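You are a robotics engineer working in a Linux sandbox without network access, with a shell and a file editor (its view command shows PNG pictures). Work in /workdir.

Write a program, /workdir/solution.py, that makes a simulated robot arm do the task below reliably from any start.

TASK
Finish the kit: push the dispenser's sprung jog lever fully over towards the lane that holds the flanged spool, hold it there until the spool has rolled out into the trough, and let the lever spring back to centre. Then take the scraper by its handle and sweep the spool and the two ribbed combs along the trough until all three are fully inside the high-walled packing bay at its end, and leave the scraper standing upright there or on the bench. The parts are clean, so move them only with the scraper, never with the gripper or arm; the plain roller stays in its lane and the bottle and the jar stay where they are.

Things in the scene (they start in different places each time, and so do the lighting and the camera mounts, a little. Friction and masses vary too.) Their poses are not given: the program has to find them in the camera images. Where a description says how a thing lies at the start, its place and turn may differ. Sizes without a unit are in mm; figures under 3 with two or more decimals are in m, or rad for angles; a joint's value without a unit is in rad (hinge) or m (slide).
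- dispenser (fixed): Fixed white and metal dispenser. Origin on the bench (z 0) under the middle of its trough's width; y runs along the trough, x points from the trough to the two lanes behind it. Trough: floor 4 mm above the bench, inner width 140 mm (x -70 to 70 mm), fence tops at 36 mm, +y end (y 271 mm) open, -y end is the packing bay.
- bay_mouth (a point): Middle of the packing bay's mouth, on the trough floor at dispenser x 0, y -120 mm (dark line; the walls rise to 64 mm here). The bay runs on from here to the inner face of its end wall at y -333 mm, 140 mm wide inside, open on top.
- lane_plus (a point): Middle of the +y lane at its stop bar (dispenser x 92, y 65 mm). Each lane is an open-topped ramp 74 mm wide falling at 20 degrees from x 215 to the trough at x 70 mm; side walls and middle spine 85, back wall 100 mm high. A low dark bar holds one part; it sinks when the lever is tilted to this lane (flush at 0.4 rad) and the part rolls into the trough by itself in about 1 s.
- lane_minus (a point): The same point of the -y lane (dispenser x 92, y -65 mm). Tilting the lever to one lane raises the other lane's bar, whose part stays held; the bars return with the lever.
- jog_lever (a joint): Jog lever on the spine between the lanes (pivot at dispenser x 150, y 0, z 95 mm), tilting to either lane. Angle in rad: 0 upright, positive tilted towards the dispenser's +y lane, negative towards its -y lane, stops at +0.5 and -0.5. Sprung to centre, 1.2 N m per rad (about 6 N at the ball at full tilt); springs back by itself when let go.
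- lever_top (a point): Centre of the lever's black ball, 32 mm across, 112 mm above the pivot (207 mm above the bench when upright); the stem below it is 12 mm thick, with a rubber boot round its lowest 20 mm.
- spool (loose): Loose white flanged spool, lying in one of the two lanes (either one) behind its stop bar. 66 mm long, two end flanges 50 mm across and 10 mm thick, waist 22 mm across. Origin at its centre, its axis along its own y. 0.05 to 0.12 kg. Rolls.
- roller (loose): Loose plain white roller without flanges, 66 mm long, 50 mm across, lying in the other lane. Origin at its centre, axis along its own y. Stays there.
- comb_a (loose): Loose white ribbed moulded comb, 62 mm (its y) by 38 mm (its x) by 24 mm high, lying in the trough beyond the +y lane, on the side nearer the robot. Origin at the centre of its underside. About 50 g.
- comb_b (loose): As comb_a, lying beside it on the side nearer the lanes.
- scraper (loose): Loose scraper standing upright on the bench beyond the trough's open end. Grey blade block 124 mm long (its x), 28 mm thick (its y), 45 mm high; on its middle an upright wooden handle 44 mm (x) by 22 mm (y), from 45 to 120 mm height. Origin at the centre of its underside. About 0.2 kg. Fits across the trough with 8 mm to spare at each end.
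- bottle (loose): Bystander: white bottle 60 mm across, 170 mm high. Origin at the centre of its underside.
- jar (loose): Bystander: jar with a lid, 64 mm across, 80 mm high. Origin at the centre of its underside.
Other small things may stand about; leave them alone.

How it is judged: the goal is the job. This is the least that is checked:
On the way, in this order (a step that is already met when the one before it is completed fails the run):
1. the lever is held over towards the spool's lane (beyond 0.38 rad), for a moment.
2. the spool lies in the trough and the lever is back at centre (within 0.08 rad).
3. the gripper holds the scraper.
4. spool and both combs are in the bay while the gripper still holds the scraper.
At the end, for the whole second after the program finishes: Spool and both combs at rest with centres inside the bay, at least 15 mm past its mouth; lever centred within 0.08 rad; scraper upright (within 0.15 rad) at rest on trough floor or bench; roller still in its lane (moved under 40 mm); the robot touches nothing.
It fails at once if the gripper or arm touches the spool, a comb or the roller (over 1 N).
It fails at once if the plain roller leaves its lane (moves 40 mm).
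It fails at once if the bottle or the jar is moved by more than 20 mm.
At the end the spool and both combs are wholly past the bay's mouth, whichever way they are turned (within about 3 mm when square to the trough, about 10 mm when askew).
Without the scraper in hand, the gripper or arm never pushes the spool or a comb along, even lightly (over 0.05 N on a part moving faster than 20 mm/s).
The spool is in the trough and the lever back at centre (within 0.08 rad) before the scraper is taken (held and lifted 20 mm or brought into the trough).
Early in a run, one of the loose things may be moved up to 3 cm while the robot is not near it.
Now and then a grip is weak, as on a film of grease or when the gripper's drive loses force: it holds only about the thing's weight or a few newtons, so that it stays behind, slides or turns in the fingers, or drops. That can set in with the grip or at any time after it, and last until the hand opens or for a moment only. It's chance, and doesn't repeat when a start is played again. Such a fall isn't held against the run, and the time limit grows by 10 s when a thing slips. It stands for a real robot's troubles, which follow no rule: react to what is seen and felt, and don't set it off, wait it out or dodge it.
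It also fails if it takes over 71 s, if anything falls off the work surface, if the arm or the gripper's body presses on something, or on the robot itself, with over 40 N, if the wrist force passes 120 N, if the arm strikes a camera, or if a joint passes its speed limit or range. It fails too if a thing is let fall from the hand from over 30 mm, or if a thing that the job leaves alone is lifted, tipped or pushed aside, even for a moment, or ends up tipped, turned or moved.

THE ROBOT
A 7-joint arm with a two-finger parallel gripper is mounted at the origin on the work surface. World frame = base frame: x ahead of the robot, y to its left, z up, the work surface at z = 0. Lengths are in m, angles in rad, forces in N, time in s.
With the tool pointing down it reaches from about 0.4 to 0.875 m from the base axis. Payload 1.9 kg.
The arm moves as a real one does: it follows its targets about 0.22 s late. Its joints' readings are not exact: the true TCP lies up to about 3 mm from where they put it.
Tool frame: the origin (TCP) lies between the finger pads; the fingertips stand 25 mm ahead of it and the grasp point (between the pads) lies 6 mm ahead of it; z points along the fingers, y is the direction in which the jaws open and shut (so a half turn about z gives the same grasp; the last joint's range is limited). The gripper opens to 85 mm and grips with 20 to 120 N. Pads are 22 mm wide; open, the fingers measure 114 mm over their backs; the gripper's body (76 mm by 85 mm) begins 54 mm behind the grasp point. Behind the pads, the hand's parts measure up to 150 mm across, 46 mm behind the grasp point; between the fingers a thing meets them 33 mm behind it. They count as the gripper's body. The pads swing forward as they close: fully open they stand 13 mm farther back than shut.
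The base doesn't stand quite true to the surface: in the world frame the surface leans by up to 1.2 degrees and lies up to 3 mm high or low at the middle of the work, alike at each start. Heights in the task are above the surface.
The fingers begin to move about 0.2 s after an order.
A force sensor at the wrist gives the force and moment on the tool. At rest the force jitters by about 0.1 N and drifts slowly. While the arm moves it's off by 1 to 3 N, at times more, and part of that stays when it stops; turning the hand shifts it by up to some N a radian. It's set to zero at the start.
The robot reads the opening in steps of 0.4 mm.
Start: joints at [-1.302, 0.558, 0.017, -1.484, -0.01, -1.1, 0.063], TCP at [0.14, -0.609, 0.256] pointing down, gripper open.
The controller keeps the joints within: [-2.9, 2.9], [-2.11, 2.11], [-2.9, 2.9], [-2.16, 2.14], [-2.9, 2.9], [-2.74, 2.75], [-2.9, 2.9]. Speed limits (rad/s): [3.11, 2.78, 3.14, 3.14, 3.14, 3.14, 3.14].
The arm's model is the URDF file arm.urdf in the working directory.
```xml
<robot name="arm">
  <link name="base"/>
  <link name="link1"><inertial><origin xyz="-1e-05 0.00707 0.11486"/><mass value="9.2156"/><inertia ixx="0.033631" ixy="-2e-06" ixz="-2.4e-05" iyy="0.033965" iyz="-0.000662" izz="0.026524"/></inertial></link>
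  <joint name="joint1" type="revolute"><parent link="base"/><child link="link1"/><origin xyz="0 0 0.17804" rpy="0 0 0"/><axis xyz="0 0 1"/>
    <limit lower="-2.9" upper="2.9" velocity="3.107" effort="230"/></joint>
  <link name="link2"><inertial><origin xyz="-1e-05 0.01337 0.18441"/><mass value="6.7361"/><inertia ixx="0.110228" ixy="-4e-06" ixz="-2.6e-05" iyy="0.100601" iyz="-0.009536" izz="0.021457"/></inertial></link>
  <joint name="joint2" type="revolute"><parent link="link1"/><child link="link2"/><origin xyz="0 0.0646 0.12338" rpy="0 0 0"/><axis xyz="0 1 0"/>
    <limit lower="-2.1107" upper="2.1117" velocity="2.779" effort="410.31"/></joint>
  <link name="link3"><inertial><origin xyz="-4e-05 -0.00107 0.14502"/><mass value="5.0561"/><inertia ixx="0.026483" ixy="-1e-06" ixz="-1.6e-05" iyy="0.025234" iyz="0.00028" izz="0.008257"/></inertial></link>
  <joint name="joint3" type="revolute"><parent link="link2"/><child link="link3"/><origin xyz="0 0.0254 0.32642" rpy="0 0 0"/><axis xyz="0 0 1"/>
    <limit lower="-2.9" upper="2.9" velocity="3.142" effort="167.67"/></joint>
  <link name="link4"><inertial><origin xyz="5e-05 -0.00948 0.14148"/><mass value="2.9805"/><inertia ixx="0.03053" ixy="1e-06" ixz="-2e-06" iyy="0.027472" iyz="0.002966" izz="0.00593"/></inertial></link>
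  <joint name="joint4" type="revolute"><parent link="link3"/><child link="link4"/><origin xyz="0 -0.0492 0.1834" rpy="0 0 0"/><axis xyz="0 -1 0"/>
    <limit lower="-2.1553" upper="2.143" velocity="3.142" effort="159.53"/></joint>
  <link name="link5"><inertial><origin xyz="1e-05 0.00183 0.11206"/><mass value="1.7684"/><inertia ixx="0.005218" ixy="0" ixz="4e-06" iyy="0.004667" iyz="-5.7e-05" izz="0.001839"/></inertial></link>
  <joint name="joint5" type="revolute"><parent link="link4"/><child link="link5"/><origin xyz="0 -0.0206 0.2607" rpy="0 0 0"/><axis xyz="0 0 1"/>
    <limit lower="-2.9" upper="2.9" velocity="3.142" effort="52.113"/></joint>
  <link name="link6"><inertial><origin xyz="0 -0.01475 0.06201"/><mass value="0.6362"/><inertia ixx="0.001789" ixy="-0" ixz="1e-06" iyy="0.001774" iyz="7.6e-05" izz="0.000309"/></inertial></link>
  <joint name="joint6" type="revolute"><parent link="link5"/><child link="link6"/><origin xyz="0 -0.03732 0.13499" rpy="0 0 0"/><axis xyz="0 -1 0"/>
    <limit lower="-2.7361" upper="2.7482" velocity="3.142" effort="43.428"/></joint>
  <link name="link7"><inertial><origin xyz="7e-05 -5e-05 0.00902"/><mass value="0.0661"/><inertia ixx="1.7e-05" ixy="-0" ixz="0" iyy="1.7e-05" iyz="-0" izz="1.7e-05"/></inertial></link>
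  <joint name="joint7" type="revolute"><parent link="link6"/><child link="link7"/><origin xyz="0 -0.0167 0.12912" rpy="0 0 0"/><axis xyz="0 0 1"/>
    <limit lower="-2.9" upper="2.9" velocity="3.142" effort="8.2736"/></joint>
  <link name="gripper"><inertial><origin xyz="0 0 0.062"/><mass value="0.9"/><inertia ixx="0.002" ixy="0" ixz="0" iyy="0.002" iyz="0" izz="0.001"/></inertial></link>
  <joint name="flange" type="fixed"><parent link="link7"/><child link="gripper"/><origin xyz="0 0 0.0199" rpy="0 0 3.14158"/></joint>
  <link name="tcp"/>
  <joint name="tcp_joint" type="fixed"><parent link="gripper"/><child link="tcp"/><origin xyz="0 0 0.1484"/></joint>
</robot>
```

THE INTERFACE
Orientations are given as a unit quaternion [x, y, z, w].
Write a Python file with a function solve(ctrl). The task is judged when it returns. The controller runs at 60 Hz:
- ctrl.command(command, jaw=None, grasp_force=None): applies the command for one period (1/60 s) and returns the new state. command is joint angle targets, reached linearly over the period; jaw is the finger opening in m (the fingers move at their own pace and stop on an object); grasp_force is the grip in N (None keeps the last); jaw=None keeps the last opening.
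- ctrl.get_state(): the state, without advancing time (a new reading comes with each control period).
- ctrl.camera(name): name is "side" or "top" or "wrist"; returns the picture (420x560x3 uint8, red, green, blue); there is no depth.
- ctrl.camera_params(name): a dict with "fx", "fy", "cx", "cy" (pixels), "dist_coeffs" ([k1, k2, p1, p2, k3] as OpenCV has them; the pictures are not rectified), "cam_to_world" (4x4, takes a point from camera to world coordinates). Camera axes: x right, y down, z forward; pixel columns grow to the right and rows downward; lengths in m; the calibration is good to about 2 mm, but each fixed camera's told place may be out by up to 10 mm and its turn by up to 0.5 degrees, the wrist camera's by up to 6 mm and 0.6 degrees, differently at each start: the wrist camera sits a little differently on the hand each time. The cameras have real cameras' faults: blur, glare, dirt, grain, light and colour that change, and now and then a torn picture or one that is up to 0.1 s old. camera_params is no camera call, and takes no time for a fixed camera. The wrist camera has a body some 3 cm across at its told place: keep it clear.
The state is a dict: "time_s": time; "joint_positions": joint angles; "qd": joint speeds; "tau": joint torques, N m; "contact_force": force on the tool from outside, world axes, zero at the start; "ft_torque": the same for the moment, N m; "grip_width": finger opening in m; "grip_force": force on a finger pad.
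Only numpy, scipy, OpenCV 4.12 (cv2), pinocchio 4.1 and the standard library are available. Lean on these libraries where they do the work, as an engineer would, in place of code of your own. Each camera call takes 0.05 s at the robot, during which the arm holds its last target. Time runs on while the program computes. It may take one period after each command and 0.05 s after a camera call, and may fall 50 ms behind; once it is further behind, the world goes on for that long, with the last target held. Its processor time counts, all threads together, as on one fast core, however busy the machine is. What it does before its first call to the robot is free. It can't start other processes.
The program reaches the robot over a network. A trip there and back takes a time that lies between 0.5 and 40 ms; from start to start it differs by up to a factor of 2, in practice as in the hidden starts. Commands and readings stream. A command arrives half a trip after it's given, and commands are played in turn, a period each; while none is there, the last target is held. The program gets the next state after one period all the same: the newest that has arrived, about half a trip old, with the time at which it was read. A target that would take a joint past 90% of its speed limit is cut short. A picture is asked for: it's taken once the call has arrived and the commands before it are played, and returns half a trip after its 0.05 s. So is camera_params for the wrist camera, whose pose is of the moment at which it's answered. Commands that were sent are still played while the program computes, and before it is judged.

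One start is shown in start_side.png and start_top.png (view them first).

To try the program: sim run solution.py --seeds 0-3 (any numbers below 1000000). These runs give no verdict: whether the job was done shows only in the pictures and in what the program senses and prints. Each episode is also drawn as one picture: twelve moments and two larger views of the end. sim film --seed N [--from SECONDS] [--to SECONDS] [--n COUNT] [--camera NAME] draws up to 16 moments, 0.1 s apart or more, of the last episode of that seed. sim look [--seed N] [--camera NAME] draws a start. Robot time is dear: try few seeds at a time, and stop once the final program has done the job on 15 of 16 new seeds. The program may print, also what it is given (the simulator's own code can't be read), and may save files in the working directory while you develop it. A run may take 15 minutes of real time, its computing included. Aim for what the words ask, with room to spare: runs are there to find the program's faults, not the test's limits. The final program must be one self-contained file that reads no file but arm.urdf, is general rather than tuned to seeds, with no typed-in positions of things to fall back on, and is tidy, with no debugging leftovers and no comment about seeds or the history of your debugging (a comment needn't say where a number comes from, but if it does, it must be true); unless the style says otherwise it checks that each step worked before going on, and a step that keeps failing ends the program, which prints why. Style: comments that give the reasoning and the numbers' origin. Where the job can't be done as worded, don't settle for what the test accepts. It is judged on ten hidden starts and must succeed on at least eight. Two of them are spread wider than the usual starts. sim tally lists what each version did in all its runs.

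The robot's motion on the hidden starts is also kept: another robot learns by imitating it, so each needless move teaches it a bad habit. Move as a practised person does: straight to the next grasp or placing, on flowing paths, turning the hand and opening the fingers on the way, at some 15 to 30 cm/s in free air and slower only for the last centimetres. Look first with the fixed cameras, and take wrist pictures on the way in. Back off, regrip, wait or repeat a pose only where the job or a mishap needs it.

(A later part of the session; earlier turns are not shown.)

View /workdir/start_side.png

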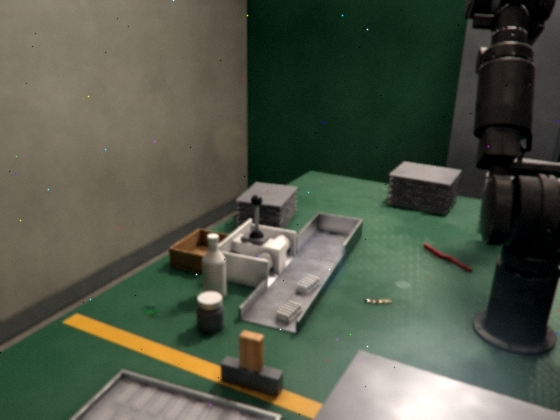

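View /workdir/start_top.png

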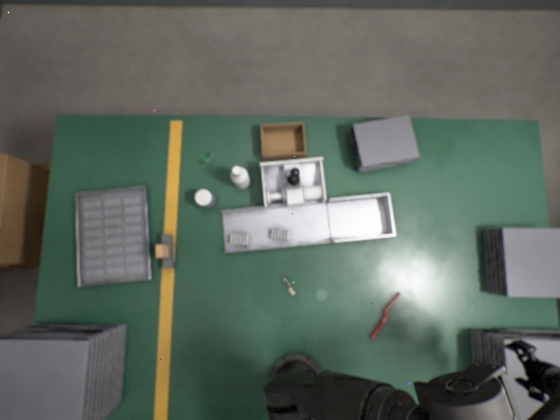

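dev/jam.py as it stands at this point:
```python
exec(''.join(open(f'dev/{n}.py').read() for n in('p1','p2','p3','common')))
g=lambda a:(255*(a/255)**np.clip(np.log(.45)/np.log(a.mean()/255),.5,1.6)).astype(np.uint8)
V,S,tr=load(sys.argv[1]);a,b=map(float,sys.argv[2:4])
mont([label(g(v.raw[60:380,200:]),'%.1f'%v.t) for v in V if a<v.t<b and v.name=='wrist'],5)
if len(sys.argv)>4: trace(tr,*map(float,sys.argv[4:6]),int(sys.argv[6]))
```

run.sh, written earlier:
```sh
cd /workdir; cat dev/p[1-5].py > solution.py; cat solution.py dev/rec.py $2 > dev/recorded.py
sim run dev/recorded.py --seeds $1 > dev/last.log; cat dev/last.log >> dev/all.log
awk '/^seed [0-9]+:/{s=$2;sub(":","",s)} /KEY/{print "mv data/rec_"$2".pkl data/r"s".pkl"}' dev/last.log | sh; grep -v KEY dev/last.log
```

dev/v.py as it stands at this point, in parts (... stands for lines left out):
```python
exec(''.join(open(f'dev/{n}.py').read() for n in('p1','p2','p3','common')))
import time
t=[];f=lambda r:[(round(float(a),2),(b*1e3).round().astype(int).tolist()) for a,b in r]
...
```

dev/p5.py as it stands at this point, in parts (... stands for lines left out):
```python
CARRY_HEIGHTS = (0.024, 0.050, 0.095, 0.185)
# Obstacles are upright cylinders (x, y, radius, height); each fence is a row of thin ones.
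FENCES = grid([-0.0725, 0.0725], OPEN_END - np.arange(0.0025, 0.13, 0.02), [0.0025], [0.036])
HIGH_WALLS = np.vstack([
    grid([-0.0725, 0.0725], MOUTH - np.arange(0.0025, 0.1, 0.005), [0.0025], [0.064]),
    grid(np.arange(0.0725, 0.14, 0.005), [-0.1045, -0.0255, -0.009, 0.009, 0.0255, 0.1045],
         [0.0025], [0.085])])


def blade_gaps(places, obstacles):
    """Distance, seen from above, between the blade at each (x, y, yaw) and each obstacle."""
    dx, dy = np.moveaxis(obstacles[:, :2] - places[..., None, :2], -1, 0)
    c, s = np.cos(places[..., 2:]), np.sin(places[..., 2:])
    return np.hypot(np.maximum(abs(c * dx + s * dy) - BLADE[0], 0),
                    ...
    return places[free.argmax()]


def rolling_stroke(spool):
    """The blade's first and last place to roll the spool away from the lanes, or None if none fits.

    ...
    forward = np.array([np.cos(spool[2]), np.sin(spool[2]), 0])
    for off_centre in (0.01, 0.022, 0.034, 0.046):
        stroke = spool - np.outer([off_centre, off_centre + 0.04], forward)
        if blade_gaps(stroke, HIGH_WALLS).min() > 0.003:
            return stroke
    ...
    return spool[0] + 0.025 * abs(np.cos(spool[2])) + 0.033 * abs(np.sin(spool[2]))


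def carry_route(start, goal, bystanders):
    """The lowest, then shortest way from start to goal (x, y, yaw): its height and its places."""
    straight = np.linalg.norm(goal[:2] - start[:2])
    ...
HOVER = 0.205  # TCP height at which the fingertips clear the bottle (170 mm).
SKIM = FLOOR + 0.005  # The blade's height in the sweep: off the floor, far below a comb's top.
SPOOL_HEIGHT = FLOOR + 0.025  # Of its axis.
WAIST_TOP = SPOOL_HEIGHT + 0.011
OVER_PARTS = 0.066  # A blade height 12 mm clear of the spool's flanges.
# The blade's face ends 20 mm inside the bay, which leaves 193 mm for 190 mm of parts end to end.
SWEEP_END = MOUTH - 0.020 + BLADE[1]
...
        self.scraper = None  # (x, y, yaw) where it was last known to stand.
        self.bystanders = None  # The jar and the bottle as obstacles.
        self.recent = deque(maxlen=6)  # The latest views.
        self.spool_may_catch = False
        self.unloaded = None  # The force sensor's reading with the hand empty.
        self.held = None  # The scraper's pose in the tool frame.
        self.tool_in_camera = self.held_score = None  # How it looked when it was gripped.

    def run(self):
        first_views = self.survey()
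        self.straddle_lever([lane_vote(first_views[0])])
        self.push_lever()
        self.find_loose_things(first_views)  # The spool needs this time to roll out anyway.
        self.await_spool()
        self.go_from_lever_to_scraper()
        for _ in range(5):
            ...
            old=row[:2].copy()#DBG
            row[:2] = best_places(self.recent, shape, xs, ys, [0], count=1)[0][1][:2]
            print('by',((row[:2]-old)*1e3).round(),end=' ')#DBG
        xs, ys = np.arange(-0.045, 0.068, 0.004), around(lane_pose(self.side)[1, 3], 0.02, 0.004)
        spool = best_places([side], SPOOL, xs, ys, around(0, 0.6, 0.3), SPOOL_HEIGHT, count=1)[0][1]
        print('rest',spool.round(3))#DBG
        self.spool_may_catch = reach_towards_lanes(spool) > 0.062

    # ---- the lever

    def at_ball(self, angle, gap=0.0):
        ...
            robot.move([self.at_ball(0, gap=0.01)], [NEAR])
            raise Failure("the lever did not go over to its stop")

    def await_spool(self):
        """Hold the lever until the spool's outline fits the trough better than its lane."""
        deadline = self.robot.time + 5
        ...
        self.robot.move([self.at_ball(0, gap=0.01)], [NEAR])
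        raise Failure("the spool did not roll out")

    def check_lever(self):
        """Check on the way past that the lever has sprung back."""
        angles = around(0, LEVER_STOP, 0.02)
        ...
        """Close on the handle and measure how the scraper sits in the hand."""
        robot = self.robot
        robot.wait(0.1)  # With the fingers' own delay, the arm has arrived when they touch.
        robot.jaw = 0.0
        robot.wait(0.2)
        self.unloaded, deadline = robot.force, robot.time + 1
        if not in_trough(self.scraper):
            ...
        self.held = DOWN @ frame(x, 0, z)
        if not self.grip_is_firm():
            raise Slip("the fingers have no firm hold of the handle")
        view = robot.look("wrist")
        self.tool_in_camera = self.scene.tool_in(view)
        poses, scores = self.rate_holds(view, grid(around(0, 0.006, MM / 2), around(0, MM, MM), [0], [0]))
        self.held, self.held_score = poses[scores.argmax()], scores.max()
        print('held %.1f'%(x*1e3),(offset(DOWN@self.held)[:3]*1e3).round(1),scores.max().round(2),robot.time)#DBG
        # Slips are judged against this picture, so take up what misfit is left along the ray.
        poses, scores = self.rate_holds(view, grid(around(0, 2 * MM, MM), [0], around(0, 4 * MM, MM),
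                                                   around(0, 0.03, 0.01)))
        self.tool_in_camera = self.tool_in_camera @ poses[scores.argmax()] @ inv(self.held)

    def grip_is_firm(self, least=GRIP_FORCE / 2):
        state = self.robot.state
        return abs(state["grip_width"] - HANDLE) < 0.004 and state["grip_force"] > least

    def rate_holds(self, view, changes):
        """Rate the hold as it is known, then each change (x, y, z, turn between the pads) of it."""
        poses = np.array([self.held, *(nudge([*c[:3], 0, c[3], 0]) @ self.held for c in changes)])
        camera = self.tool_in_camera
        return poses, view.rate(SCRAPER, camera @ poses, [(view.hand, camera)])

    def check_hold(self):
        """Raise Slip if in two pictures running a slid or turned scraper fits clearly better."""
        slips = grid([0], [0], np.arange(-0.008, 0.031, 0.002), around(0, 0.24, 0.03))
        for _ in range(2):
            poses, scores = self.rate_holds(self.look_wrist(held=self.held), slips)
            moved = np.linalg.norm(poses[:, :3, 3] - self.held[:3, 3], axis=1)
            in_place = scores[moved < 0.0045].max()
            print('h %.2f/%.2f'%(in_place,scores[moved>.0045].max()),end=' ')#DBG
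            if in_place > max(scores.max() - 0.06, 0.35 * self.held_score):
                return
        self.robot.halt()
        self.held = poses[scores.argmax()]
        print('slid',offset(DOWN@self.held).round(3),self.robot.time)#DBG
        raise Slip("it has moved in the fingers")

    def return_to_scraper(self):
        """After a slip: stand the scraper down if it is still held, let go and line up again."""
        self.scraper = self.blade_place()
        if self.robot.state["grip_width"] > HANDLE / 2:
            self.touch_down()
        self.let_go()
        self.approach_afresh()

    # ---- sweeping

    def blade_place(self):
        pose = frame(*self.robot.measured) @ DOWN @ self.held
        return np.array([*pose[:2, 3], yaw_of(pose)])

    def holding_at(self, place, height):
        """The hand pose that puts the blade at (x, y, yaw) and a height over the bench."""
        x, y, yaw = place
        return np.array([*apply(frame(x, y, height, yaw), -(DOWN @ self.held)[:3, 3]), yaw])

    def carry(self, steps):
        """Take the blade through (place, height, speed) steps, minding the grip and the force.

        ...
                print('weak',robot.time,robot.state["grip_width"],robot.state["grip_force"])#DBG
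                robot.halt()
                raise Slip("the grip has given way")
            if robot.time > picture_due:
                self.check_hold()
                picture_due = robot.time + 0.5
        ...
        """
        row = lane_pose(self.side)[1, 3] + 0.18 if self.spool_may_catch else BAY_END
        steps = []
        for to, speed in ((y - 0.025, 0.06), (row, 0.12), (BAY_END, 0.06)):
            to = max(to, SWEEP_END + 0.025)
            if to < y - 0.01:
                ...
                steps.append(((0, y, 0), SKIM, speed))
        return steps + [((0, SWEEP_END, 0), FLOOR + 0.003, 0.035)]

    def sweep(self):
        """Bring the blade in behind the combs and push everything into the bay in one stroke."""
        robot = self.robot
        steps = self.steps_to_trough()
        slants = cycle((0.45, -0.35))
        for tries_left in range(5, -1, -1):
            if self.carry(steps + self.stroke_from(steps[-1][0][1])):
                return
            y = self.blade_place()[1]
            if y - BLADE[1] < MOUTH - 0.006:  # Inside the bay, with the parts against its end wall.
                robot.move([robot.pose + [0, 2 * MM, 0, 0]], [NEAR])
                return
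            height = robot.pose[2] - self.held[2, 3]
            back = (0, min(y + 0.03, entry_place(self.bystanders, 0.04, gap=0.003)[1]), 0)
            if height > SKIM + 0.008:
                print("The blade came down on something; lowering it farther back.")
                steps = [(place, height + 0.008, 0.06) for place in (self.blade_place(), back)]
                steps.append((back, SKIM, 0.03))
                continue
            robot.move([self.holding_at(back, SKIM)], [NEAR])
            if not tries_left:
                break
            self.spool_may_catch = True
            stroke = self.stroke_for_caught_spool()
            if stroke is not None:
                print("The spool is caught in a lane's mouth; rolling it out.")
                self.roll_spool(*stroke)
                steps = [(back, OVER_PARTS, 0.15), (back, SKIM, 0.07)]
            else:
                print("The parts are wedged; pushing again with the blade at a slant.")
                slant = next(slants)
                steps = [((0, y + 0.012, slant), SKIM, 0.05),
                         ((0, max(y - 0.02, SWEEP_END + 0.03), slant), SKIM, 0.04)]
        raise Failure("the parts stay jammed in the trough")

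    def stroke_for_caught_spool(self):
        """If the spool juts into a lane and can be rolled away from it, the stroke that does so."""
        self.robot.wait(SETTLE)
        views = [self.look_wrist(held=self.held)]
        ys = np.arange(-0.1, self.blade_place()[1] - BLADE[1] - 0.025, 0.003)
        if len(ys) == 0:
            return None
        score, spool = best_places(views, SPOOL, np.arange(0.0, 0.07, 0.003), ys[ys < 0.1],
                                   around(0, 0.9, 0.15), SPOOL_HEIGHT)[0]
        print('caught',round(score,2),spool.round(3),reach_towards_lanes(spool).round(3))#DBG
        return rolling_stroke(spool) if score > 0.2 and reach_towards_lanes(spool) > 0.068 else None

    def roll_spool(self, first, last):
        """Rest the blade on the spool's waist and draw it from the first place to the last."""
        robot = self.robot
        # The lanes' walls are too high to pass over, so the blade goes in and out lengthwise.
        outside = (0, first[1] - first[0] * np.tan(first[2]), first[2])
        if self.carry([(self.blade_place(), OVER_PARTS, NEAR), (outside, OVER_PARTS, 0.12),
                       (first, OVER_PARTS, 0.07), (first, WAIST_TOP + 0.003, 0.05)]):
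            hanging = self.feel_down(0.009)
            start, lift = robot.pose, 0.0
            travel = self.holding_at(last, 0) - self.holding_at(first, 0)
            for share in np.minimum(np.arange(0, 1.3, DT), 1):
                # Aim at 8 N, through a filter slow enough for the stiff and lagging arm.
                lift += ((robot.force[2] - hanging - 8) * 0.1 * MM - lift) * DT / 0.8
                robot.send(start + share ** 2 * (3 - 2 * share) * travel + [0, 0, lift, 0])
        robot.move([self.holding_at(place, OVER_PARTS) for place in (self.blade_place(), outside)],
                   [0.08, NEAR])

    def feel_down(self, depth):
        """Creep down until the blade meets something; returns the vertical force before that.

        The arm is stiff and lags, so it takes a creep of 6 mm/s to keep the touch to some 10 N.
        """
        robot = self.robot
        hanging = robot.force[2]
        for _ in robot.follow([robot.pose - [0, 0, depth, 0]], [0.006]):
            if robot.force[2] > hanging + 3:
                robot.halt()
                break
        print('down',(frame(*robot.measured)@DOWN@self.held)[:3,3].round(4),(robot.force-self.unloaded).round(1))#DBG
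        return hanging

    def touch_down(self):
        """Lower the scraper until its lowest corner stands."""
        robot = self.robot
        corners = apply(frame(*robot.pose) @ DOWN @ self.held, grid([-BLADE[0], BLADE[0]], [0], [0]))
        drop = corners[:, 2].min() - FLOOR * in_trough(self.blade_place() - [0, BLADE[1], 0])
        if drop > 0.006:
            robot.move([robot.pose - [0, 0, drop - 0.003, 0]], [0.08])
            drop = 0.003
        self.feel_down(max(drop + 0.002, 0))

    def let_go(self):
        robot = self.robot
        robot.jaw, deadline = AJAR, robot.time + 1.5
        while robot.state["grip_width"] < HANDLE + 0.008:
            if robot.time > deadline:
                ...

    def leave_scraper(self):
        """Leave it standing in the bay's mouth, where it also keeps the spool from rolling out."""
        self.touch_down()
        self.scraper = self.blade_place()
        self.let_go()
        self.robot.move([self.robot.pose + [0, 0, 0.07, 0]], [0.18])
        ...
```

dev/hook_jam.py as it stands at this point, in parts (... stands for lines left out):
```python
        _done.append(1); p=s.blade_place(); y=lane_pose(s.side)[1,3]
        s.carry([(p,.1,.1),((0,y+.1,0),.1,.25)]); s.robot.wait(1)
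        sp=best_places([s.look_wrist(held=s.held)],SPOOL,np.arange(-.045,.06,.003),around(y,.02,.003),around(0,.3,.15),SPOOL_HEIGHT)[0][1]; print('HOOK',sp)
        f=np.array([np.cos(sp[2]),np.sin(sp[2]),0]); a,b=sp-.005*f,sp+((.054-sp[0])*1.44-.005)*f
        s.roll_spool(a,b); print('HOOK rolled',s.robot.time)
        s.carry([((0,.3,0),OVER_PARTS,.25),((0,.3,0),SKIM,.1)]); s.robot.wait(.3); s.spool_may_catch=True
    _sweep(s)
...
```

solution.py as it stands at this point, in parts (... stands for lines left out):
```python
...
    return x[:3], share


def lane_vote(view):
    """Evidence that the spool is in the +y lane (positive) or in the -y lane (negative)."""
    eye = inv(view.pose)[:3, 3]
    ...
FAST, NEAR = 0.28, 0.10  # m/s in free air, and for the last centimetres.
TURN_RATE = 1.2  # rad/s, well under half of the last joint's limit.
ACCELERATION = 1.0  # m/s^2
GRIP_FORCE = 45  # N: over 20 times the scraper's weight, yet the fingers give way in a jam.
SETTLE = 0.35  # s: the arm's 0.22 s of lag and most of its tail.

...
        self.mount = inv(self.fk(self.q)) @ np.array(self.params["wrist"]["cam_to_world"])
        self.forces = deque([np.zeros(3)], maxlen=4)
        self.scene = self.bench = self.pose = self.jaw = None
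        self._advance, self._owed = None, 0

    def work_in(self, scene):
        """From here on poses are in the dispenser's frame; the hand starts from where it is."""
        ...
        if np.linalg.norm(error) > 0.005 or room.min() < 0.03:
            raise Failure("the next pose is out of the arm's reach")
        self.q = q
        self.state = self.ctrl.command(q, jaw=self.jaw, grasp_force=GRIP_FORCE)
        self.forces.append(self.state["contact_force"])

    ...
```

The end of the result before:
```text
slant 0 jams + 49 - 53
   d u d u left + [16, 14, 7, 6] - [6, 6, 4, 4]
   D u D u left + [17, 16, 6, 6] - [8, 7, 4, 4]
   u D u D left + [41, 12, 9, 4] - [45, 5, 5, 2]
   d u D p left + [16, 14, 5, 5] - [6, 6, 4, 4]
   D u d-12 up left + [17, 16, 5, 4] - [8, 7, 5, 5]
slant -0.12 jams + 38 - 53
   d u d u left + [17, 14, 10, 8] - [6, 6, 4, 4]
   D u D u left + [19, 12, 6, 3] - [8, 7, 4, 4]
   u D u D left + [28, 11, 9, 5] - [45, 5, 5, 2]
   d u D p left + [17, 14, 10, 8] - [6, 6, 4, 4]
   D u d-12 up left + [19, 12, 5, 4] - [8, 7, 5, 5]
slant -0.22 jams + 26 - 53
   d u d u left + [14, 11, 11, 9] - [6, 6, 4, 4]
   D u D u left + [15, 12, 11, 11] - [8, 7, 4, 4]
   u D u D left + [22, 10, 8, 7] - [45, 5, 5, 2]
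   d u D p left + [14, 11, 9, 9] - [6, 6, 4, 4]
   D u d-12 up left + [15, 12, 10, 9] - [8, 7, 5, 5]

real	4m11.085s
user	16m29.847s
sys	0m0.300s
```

```bash
cd /workdir; python - <<'E'
exec(open('dev/ed.py').read())
sub('p3','def lane_vote(view):','''def handle_foot_row(view, pose):
    """Picture row where the held scraper's grey blade gives way to its wooden handle.

    Both sides of this edge belong to the scraper, so the passing background cannot disturb it.
    """
    (end, foot, top), _ = view.project(apply(pose, np.array([[58, 0, 45], [22, 0, 45], [22, 0, 120]]) * MM))
    rows = np.arange(round(end[1]), round(top[1]))
    columns = np.interp(rows, [end[1], foot[1], top[1]], [end[0], foot[0], top[0]])
    strip = np.stack([columns, rows], 1)[:, None] + grid(np.arange(-9, 10), [0])
    colour = sample(view.image, strip).mean(1)
    warmth = (colour[:, 0] - colour[:, 2]) / (colour.sum(1) + 30)
    return rows[4 + np.correlate(warmth, [-1] * 4 + [0] + [1] * 4).argmax()]


def lane_vote(view):''')
E
cat > dev/v.py <<'E'
exec(''.join(open(f'dev/{n}.py').read() for n in('p1','p2','p3','common')))
DOWN=np.diag([1.,-1,-1,1])
for s in range(12):
    V,S,tr=load(s)
    print(s,[int(handle_foot_row(v,S.tool_in(v)@DOWN@frame(0,0,-.111))) for v in V if v.name=='wrist' and v.jaw<.024])
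    v=V[1];sd=1 if s in(5,6,8,9,11) else -1;x,y,z=lane_pose(sd)[:3,3]
    print('    spool still in lane: in',search([v], SPOOL, around(x, 0.004, 0.002), around(y, 0.004, 0.002), [0], z)[1].max().round(2),'out',search([v], SPOOL, around(0, 0.045, 0.003), around(y, 0.03, 0.003),around(0, 0.5, 0.25), .029)[1].max().round(2))
E
python dev/v.py
```

```text
0 [212, 212]
    spool still in lane: in 0.24 out 0.33
1 [210, 210]
    spool still in lane: in 0.17 out 0.16
2 [215, 215]
    spool still in lane: in 0.14 out 0.26
3 [209, 210]
    spool still in lane: in 0.21 out 0.27
4 [204, 204, 204, 204, 204, 204, 204, 204, 204, 204, 204]
    spool still in lane: in 0.22 out 0.17
5 [201, 201, 200, 200, 200, 200, 200, 200, 199, 200]
    spool still in lane: in 0.05 out 0.37
6 [209, 209, 209, 209, 209, 209, 209, 210, 210, 210]
    spool still in lane: in 0.31 out 0.27
7 [205, 205, 205, 205, 205, 205, 205, 205, 205, 205, 205, 205, 205, 205, 205, 205, 205]
    spool still in lane: in 0.14 out 0.26
8 [208, 208, 208, 208, 208, 208, 208, 208, 208, 208]
    spool still in lane: in 0.36 out 0.32
9 [208, 208, 208, 207, 207, 208, 206, 207, 207, 207]
    spool still in lane: in 0.38 out 0.36
10 [208, 208, 208, 208, 209, 208, 209, 209, 209, 208, 209, 208, 209, 209, 209, 209, 209, 209, 208, 209, 209, 208, 208, 207, 207, 207, 207, 207, 206, 206, 206, 206, 206, 243, 243, 243, 243, 243, 178, 177, 177, 207, 207, 207, 207, 207, 209, 210, 209, 209, 211, 211, 212, 212, 210, 210, 210, 210, 210, 210, 210, 210, 210, 210]
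    spool still in lane: in 0.22 out 0.22
11 [225, 225, 225, 225, 225, 225, 225, 225, 225, 225]
    spool still in lane: in 0.19 out 0.21
```

```bash
cd /workdir; cat > dev/v.py <<'E'
exec(''.join(open(f'dev/{n}.py').read() for n in('p1','p2','p3','common')))
for s in range(12):
    V,S,tr=load(s);sd=1 if s in(5,6,8,9,11) else -1;d=pickle.load(open(f'data/s{s}.pkl','rb'))
    n=View('side',d['side'][2],V[1].params,V[1].told);n.pose=V[1].pose
    m=lambda v:search([v], SPOOL, np.arange(-.045,.07,.003), around(sd*.065, 0.03, 0.003),around(0, 0.75, 0.25), .029)[1]
    b=m(V[1]);print(s,'not out %.2f'%(m(n)-b).max(),'out',['%.2f'%(m(v)-b).max() for v in V[3:] if v.name=='side'][:3])
E
python dev/v.py; python - <<'E'
exec(open('dev/ed.py').read())
s=open('dev/p5.py').read()
def cut(a,b,new):
    global s
    i=s.index(a);j=s.index(b,i);s=s[:i]+new+s[j:]
cut('HIGH_WALLS','\n\ndef blade_gaps','')
cut('def rolling_stroke','def carry_route','')
cut('    def await_spool','    def check_lever','''    def await_spool(self, first_side_view):
        """Hold the lever until the side camera shows a spool in the trough that was not there."""
        region = (np.arange(-0.045, 0.067, 0.003), around(lane_pose(self.side)[1, 3], 0.03, 0.003),
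                  around(0, 0.75, 0.25), SPOOL_HEIGHT)
        places, before = search([first_side_view], SPOOL, *region)

        def new_spool(view):
            gain = search([view], SPOOL, *region)[1] - np.maximum(before, 0)
            print('spool',gain.max().round(2),places[gain.argmax()].round(3),end=' ')#DBG
            return gain.max(), places[gain.argmax()]

        self.new_spool, deadline = new_spool, self.robot.time + 5
        while new_spool(self.look_fixed("side"))[0] < 0.12:
            if self.robot.time > deadline:
                self.robot.move([self.at_ball(0, gap=0.01)], [NEAR])
                raise Failure("the spool did not roll out")
            self.robot.wait(0.1)

''')
cut('        xs, ys = np.arange(-0.045, 0.068','    # ---- the lever','''        # From here a nudge is enough to put a flange in front of a lane's wall (x = 70 mm).
        self.spool_may_catch = self.new_spool(side)[1][0] > 0.033

''')
cut('        view = robot.look("wrist")\n        self.tool_in_camera','    def grip_is_firm','''        view = robot.look("wrist")
        camera = self.scene.tool_in(view)
        holds = np.array([self.held, *(self.held @ frame(x, y) for x, y in
                                       grid(around(0, 0.007, MM / 2), around(0, MM, MM)))])
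        self.held = holds[view.rate(SCRAPER, camera @ holds, [(view.hand, camera)]).argmax()]
        # The edge is looked for near where the pose puts it; a torn picture must not move it.
        expected = view.project(apply(camera @ self.held, [[0.022, 0, 0.045]]))[0][0, 1]
        self.foot_row = np.clip(handle_foot_row(view, camera @ self.held), expected - 6, expected + 6)
        print('\\nheld %.1f'%(x*1e3),(offset(DOWN@self.held)[:3]*1e3).round(1),self.foot_row,expected.round(1),robot.time)#DBG

''')
cut('    def rate_holds','    # ---- sweeping','''    def check_hold(self):
        """Raise Slip if two pictures running show the scraper slid or turned in the fingers."""
        for _ in range(2):
            view = self.look_wrist(held=self.held)
            shift = handle_foot_row(view, self.scene.tool_in(view) @ self.held) - self.foot_row
            print('%d'%shift,end=' ')#DBG
            if abs(shift) < 4:  # px: about 8 mm of sliding, or a turn that moves the blade 4 mm.
                return
        self.robot.halt()
        raise Slip("it has moved in the fingers")

    def return_to_scraper(self):
        """After a slip: stand the scraper down if it is still held, let go and line up again."""
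        robot = self.robot
        place = self.blade_place()
        if robot.state["grip_width"] > HANDLE / 2:
            # It would topple from a fence, the jar or the floor's 4 mm edge.
            entry = entry_place(self.bystanders)
            if blade_gaps(place, np.vstack([self.bystanders, FENCES])).min() < MM:
                place = min(self.scraper, entry, key=lambda p: np.linalg.norm((p - place)[:2]))
            elif abs(place[1] - OPEN_END - 0.004) < 0.012 and abs(place[0]) < 0.02:
                place = entry if entry[1] > OPEN_END + 0.016 else np.array([0, OPEN_END - 0.01, 0])
            if np.any(place != self.blade_place()):
                robot.move([self.holding_at(place, self.blade_height())], [NEAR])
            self.touch_down(place)
        self.scraper = place
        self.let_go()
        self.approach_afresh()

''')
s=s.replace('''    def holding_at(''','''    def blade_height(self):
        return self.robot.pose[2] - self.held[2, 3]

    def holding_at(''')
s=s.replace("def carry(self, steps):","def carry(self, steps, pictures=True):").replace("if robot.time > picture_due:","if pictures and robot.time > picture_due:").replace("(row, 0.12)","(row, 0.11)")
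cut('    def sweep(self)','    def let_go','''    def sweep(self):
        """Bring the blade in behind the combs and push everything into the bay in one stroke."""
        robot = self.robot
        steps = self.steps_to_trough()
        while not self.carry(steps + self.stroke_from(steps[-1][0][1])):
            place, height = self.blade_place(), self.blade_height()
            if place[1] - BLADE[1] < MOUTH - 0.006:  # Inside, with the parts against the end wall.
                robot.move([robot.pose + [0, 2 * MM, 0, 0]], [NEAR])
                return
            if not in_trough(place - [0, 0.05, 0]):
                raise Failure("the scraper met something on its way to the trough")
            farthest = entry_place(self.bystanders, outside=0.04, gap=0.003)[1]
            back = np.array([0, min(place[1] + 0.025, farthest), 0])
            landed = height > SKIM + 0.008
            self.stops += 1
            # Take the load off first.
            robot.move([self.holding_at(place, height + 0.008) if landed
                        else self.holding_at(back, SKIM)], [NEAR])
            if self.stops > 5:
                raise Failure("the sweep keeps jamming")
            if landed:
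                print("The blade came down on something; lowering it farther back.")
                steps = [(back, height + 0.008, 0.06), (back, SKIM, 0.03)]
            elif place[1] > 0.22:  # No row of parts reaches from here to a lane's wall.
                raise Slip("the blade caught at the trough's end")
            else:
                self.check_hold()
                self.spool_may_catch = True
                steps = (self.draw_from_lane if self.stops % 2 else self.push_spool_ahead)(back)

    def draw_from_lane(self, back):
        """Free a part that is hooked in a lane's mouth: rest the blade on it and draw it out.

        The spool rolls under the blade, which fits between its flanges, and a comb is dragged.
        Returns the steps that bring the blade back behind the parts.
        """
        print("The sweep has jammed; drawing the caught part out of the lane's mouth.")
        robot = self.robot
        # A part caught on the spine (y = 28 mm) stops the blade beyond y = 80 mm, and three parts
        # in a row caught on the -y lane's outer wall stop it by y = 102 mm.
        side = 1 if back[1] - 0.025 > (0.076 if self.side > 0 else 0.102) else -1
        y = lane_pose(side)[1, 3] - 0.004  # The middle of a spool that lies against that wall.
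        inside, outside, drawn = (0.035, y, 0), (0, y, 0), (-0.004, y, 0)
        robot.grasp_force = FIRM_GRIP  # Pressing off centre would turn the handle between the pads.
        # The lanes' walls are too high to pass over, so the blade goes in lengthwise.
        if self.carry([(back, OVER_PARTS, 0.15), (outside, OVER_PARTS, 0.15), (inside, OVER_PARTS, NEAR),
                       (inside, OVER_PARTS - 0.009, NEAR)], pictures=False):
            hanging = self.feel_down(self.blade_height() - (COMB_TOP - 0.004), 0.011)
            start, lift = robot.pose, 0.0
            travel = self.holding_at(drawn, 0) - self.holding_at(inside, 0)
            for share in np.minimum(np.arange(0, 1.25, DT), 1):
                # Aim at 8 N, through a filter slow enough for the stiff and lagging arm.
                lift += ((robot.force[2] - hanging - 8) * 0.1 * MM - lift) * DT / 0.8
                robot.send(start + share ** 2 * (3 - 2 * share) * travel + [0, 0, lift, 0])
        robot.move([self.holding_at(place, OVER_PARTS) for place in (self.blade_place(), outside)],
                   [0.12, NEAR])
        return self.steps_back(back, OVER_PARTS)

    def push_spool_ahead(self, back):
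        """Break up three parts abreast: with the blade above the combs, push the spool on alone."""
        print("The sweep has jammed again; pushing the spool ahead of the combs.")
        height = COMB_TOP + 0.008
        ahead = (0, max(back[1] - 0.15, SWEEP_END), 0)
        self.carry([(back, height, NEAR), (ahead, height, 0.06)], pictures=False)
        return self.steps_back(back, height)

    def steps_back(self, back, height):
        self.robot.move([self.holding_at(back, height)], [0.15])
        self.robot.grasp_force = GRIP_FORCE
        return [(back, SKIM, 0.08)]

    def feel_down(self, depth, speed):
        """Creep down until the blade meets something; returns the vertical force before that."""
        robot = self.robot
        hanging = robot.force[2]
        for _ in robot.follow([robot.pose - [0, 0, depth, 0]], [speed]):
            if robot.force[2] > hanging + 3.5:  # N; more than the sensor is off by in motion.
                robot.halt()
                break
        print('down',(frame(*robot.measured)@DOWN@self.held)[:3,3].round(4),(robot.force-self.unloaded).round(1),robot.time)#DBG
        return hanging

    def touch_down(self, place):
        """Lower the scraper until it stands. The arm is stiff and lags, so it touches slowly."""
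        drop = self.blade_height() - FLOOR * in_trough(place)
        if drop > 0.04:  # It cannot have slid more than the 33 mm that the pads cover.
            self.robot.move([self.robot.pose - [0, 0, drop - 0.033, 0]], [NEAR])
            drop = 0.033
        self.feel_down(max(drop + 0.002, 0), 0.015 if drop > 0.006 else 0.007)

''')
s=s.replace('''        self.touch_down()
        self.scraper = self.blade_place()
''','''        self.touch_down(self.blade_place())
        self.scraper = self.blade_place()
''').replace("WAIST_TOP = SPOOL_HEIGHT + 0.011\n","COMB_TOP = FLOOR + 0.024\n").replace("self.await_spool()","self.await_spool(first_views[1])")
s=s.replace("        self.tool_in_camera = self.held_score = None  # How it looked when it was gripped.\n","        self.foot_row = None  # Where its handle began in the picture when it was gripped.\n        self.stops = 0  # How often the sweep has been stopped by a force.\n").replace("        self.spool_may_catch = False\n","        self.new_spool = None  # Finds the rolled-out spool in a side view.\n        self.spool_may_catch = False\n")
s=s.replace("        robot.jaw = 0.0\n","        robot.jaw, robot.grasp_force = 0.0, GRIP_FORCE\n")
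open('dev/p5.py','w').write(s)
sub('p4','grasp_force=GRIP_FORCE)','grasp_force=self.grasp_force)',"GRIP_FORCE = 45  # N: over 20 times the scraper's weight, yet the fingers give way in a jam.","GRIP_FORCE, FIRM_GRIP = 45, 110  # N: over 20 times the scraper's weight, and near the most there is.","        self._advance, self._owed = None, 0\n","        self.grasp_force = GRIP_FORCE\n        self._advance, self._owed = None, 0\n")
sub('hook_jam',"s.roll_spool(a,b);","""s.carry([((0,a[1],0),.066,.1),(a,.066,.07),(a,.043,.05)]);s.feel_down(.009,.006);h=s.blade_height()+.0005;s.robot.move([s.holding_at(b,h)],[.03]);s.robot.wait(.4);s.robot.move([s.holding_at(b,.066),s.holding_at((0,a[1],0),.066)],[.08,.1]);""","(.054-sp[0])","(.056-sp[0])")
E
sh dev/run.sh 10 dev/hook_jam.py; python dev/jam.py 10 26 70
```

View /workdir/pics/a.png

```text
0 not out 0.04 out ['0.84', '0.97', '0.87']
1 not out 0.06 out ['0.80', '0.84', '0.88']
2 not out 0.05 out ['0.74', '0.89', '0.75']
3 not out 0.04 out ['0.59', '0.59', '0.59']
4 not out 0.06 out ['0.60', '0.62', '0.64']
5 not out 0.03 out ['0.35', '0.36', '0.44']
6 not out 0.10 out ['0.42', '0.41', '0.40']
7 not out 0.06 out ['0.70', '0.56', '0.72']
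8 not out 0.03 out ['0.50', '0.50', '0.47']
9 not out 0.04 out ['0.58', '0.58', '0.56']
10 not out 0.05 out ['0.75', '0.85', '0.63']
11 not out 0.12 out ['0.42', '0.33', '0.67']
seed 10: ran (58.44 s, 1.22 s of it while the program computed)
  peaks (forces smoothed over 0.04 s; joint_speed as a share of its limit): {'wrist_N': 42.9, 'joint_speed': 0.44}
  printed:
    votes [-0.64 -0.53 -0.31 -0.83 -0.95]
    lever -1.4 11.0 6.0167
    loose [(0.78, [74.0, 478.0, -1571.0]), (0.64, [190.0, 352.0, 0.0]), (0.63, [144.0, 486.0, 0.0])]
    spool 0.81 [ 0.015 -0.071  0.   ] centre 0.0 0.31
    spot 1.0 0.55 [ 1.  4. 14.] spot 1.04 0.52 [ -1.   6. -19.] by [ -3. -10.] by [5. 0.] spool 0.61 [ 0.    -0.077  0.   ] 
    held -0.2 [  -0.7    0.  -111. ] 210.0 210.5 10.9333
    0 0 0 1 1 HOOK [-0.0015  -0.06425  0.     ]
    1 0 0 down [-0.0062 -0.0644  0.0378] [-0.1  0.8  9.2] 18.35
    HOOK rolled 22.9333
    1 1 1 1 1 1 1 1 0 1 1 0 JAM 30.575 [0.1 9.4 0.1] [-0.    -0.035 -0.001]
    0 The sweep has jammed; drawing the caught part out of the lane's mouth.
    down [ 0.0367 -0.0694  0.0532] [-1.6  3.4  9.4] 33.3333
    0 0 JAM 37.1667 [-0.8  9.1 -0.1] [-0.003 -0.038 -0.008]
    0 The sweep has jammed again; pushing the spool ahead of the combs.
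    JAM 38.7833 [-0.7  9.   4.1] [-0.001 -0.045 -0.002]
    0 0 JAM 40.45 [0.3 9.2 0.5] [-0.002 -0.043 -0.004]
    0 The sweep has jammed; drawing the caught part out of the lane's mouth.
    down [ 0.037  -0.0695  0.0528] [-1.9  2.5  9.7] 43.225
    0 0 JAM 46.975 [ 1.  15.2  1.3] [-0.003 -0.045 -0.006]
    0 The sweep has jammed again; pushing the spool ahead of the combs.
    JAM 48.5333 [0.2 9.1 4.8] [-0.001 -0.049 -0.002]
    0 0 JAM 50.1833 [ 0.6 22.8  3.6] [-0.003 -0.047 -0.005]
    0 The sweep has jammed; drawing the caught part out of the lane's mouth.
    down [ 0.037  -0.0695  0.0527] [-2.4  2.4 11.2] 52.95
    0 0 JAM 56.6333 [ 0.1 14.   0.6] [-0.003 -0.047 -0.004]
    Stopped: the sweep keeps jamming.
    end at 57.1
seed 10 drawn, picture: /workdir/pics/film_38_10.png
1 run
```

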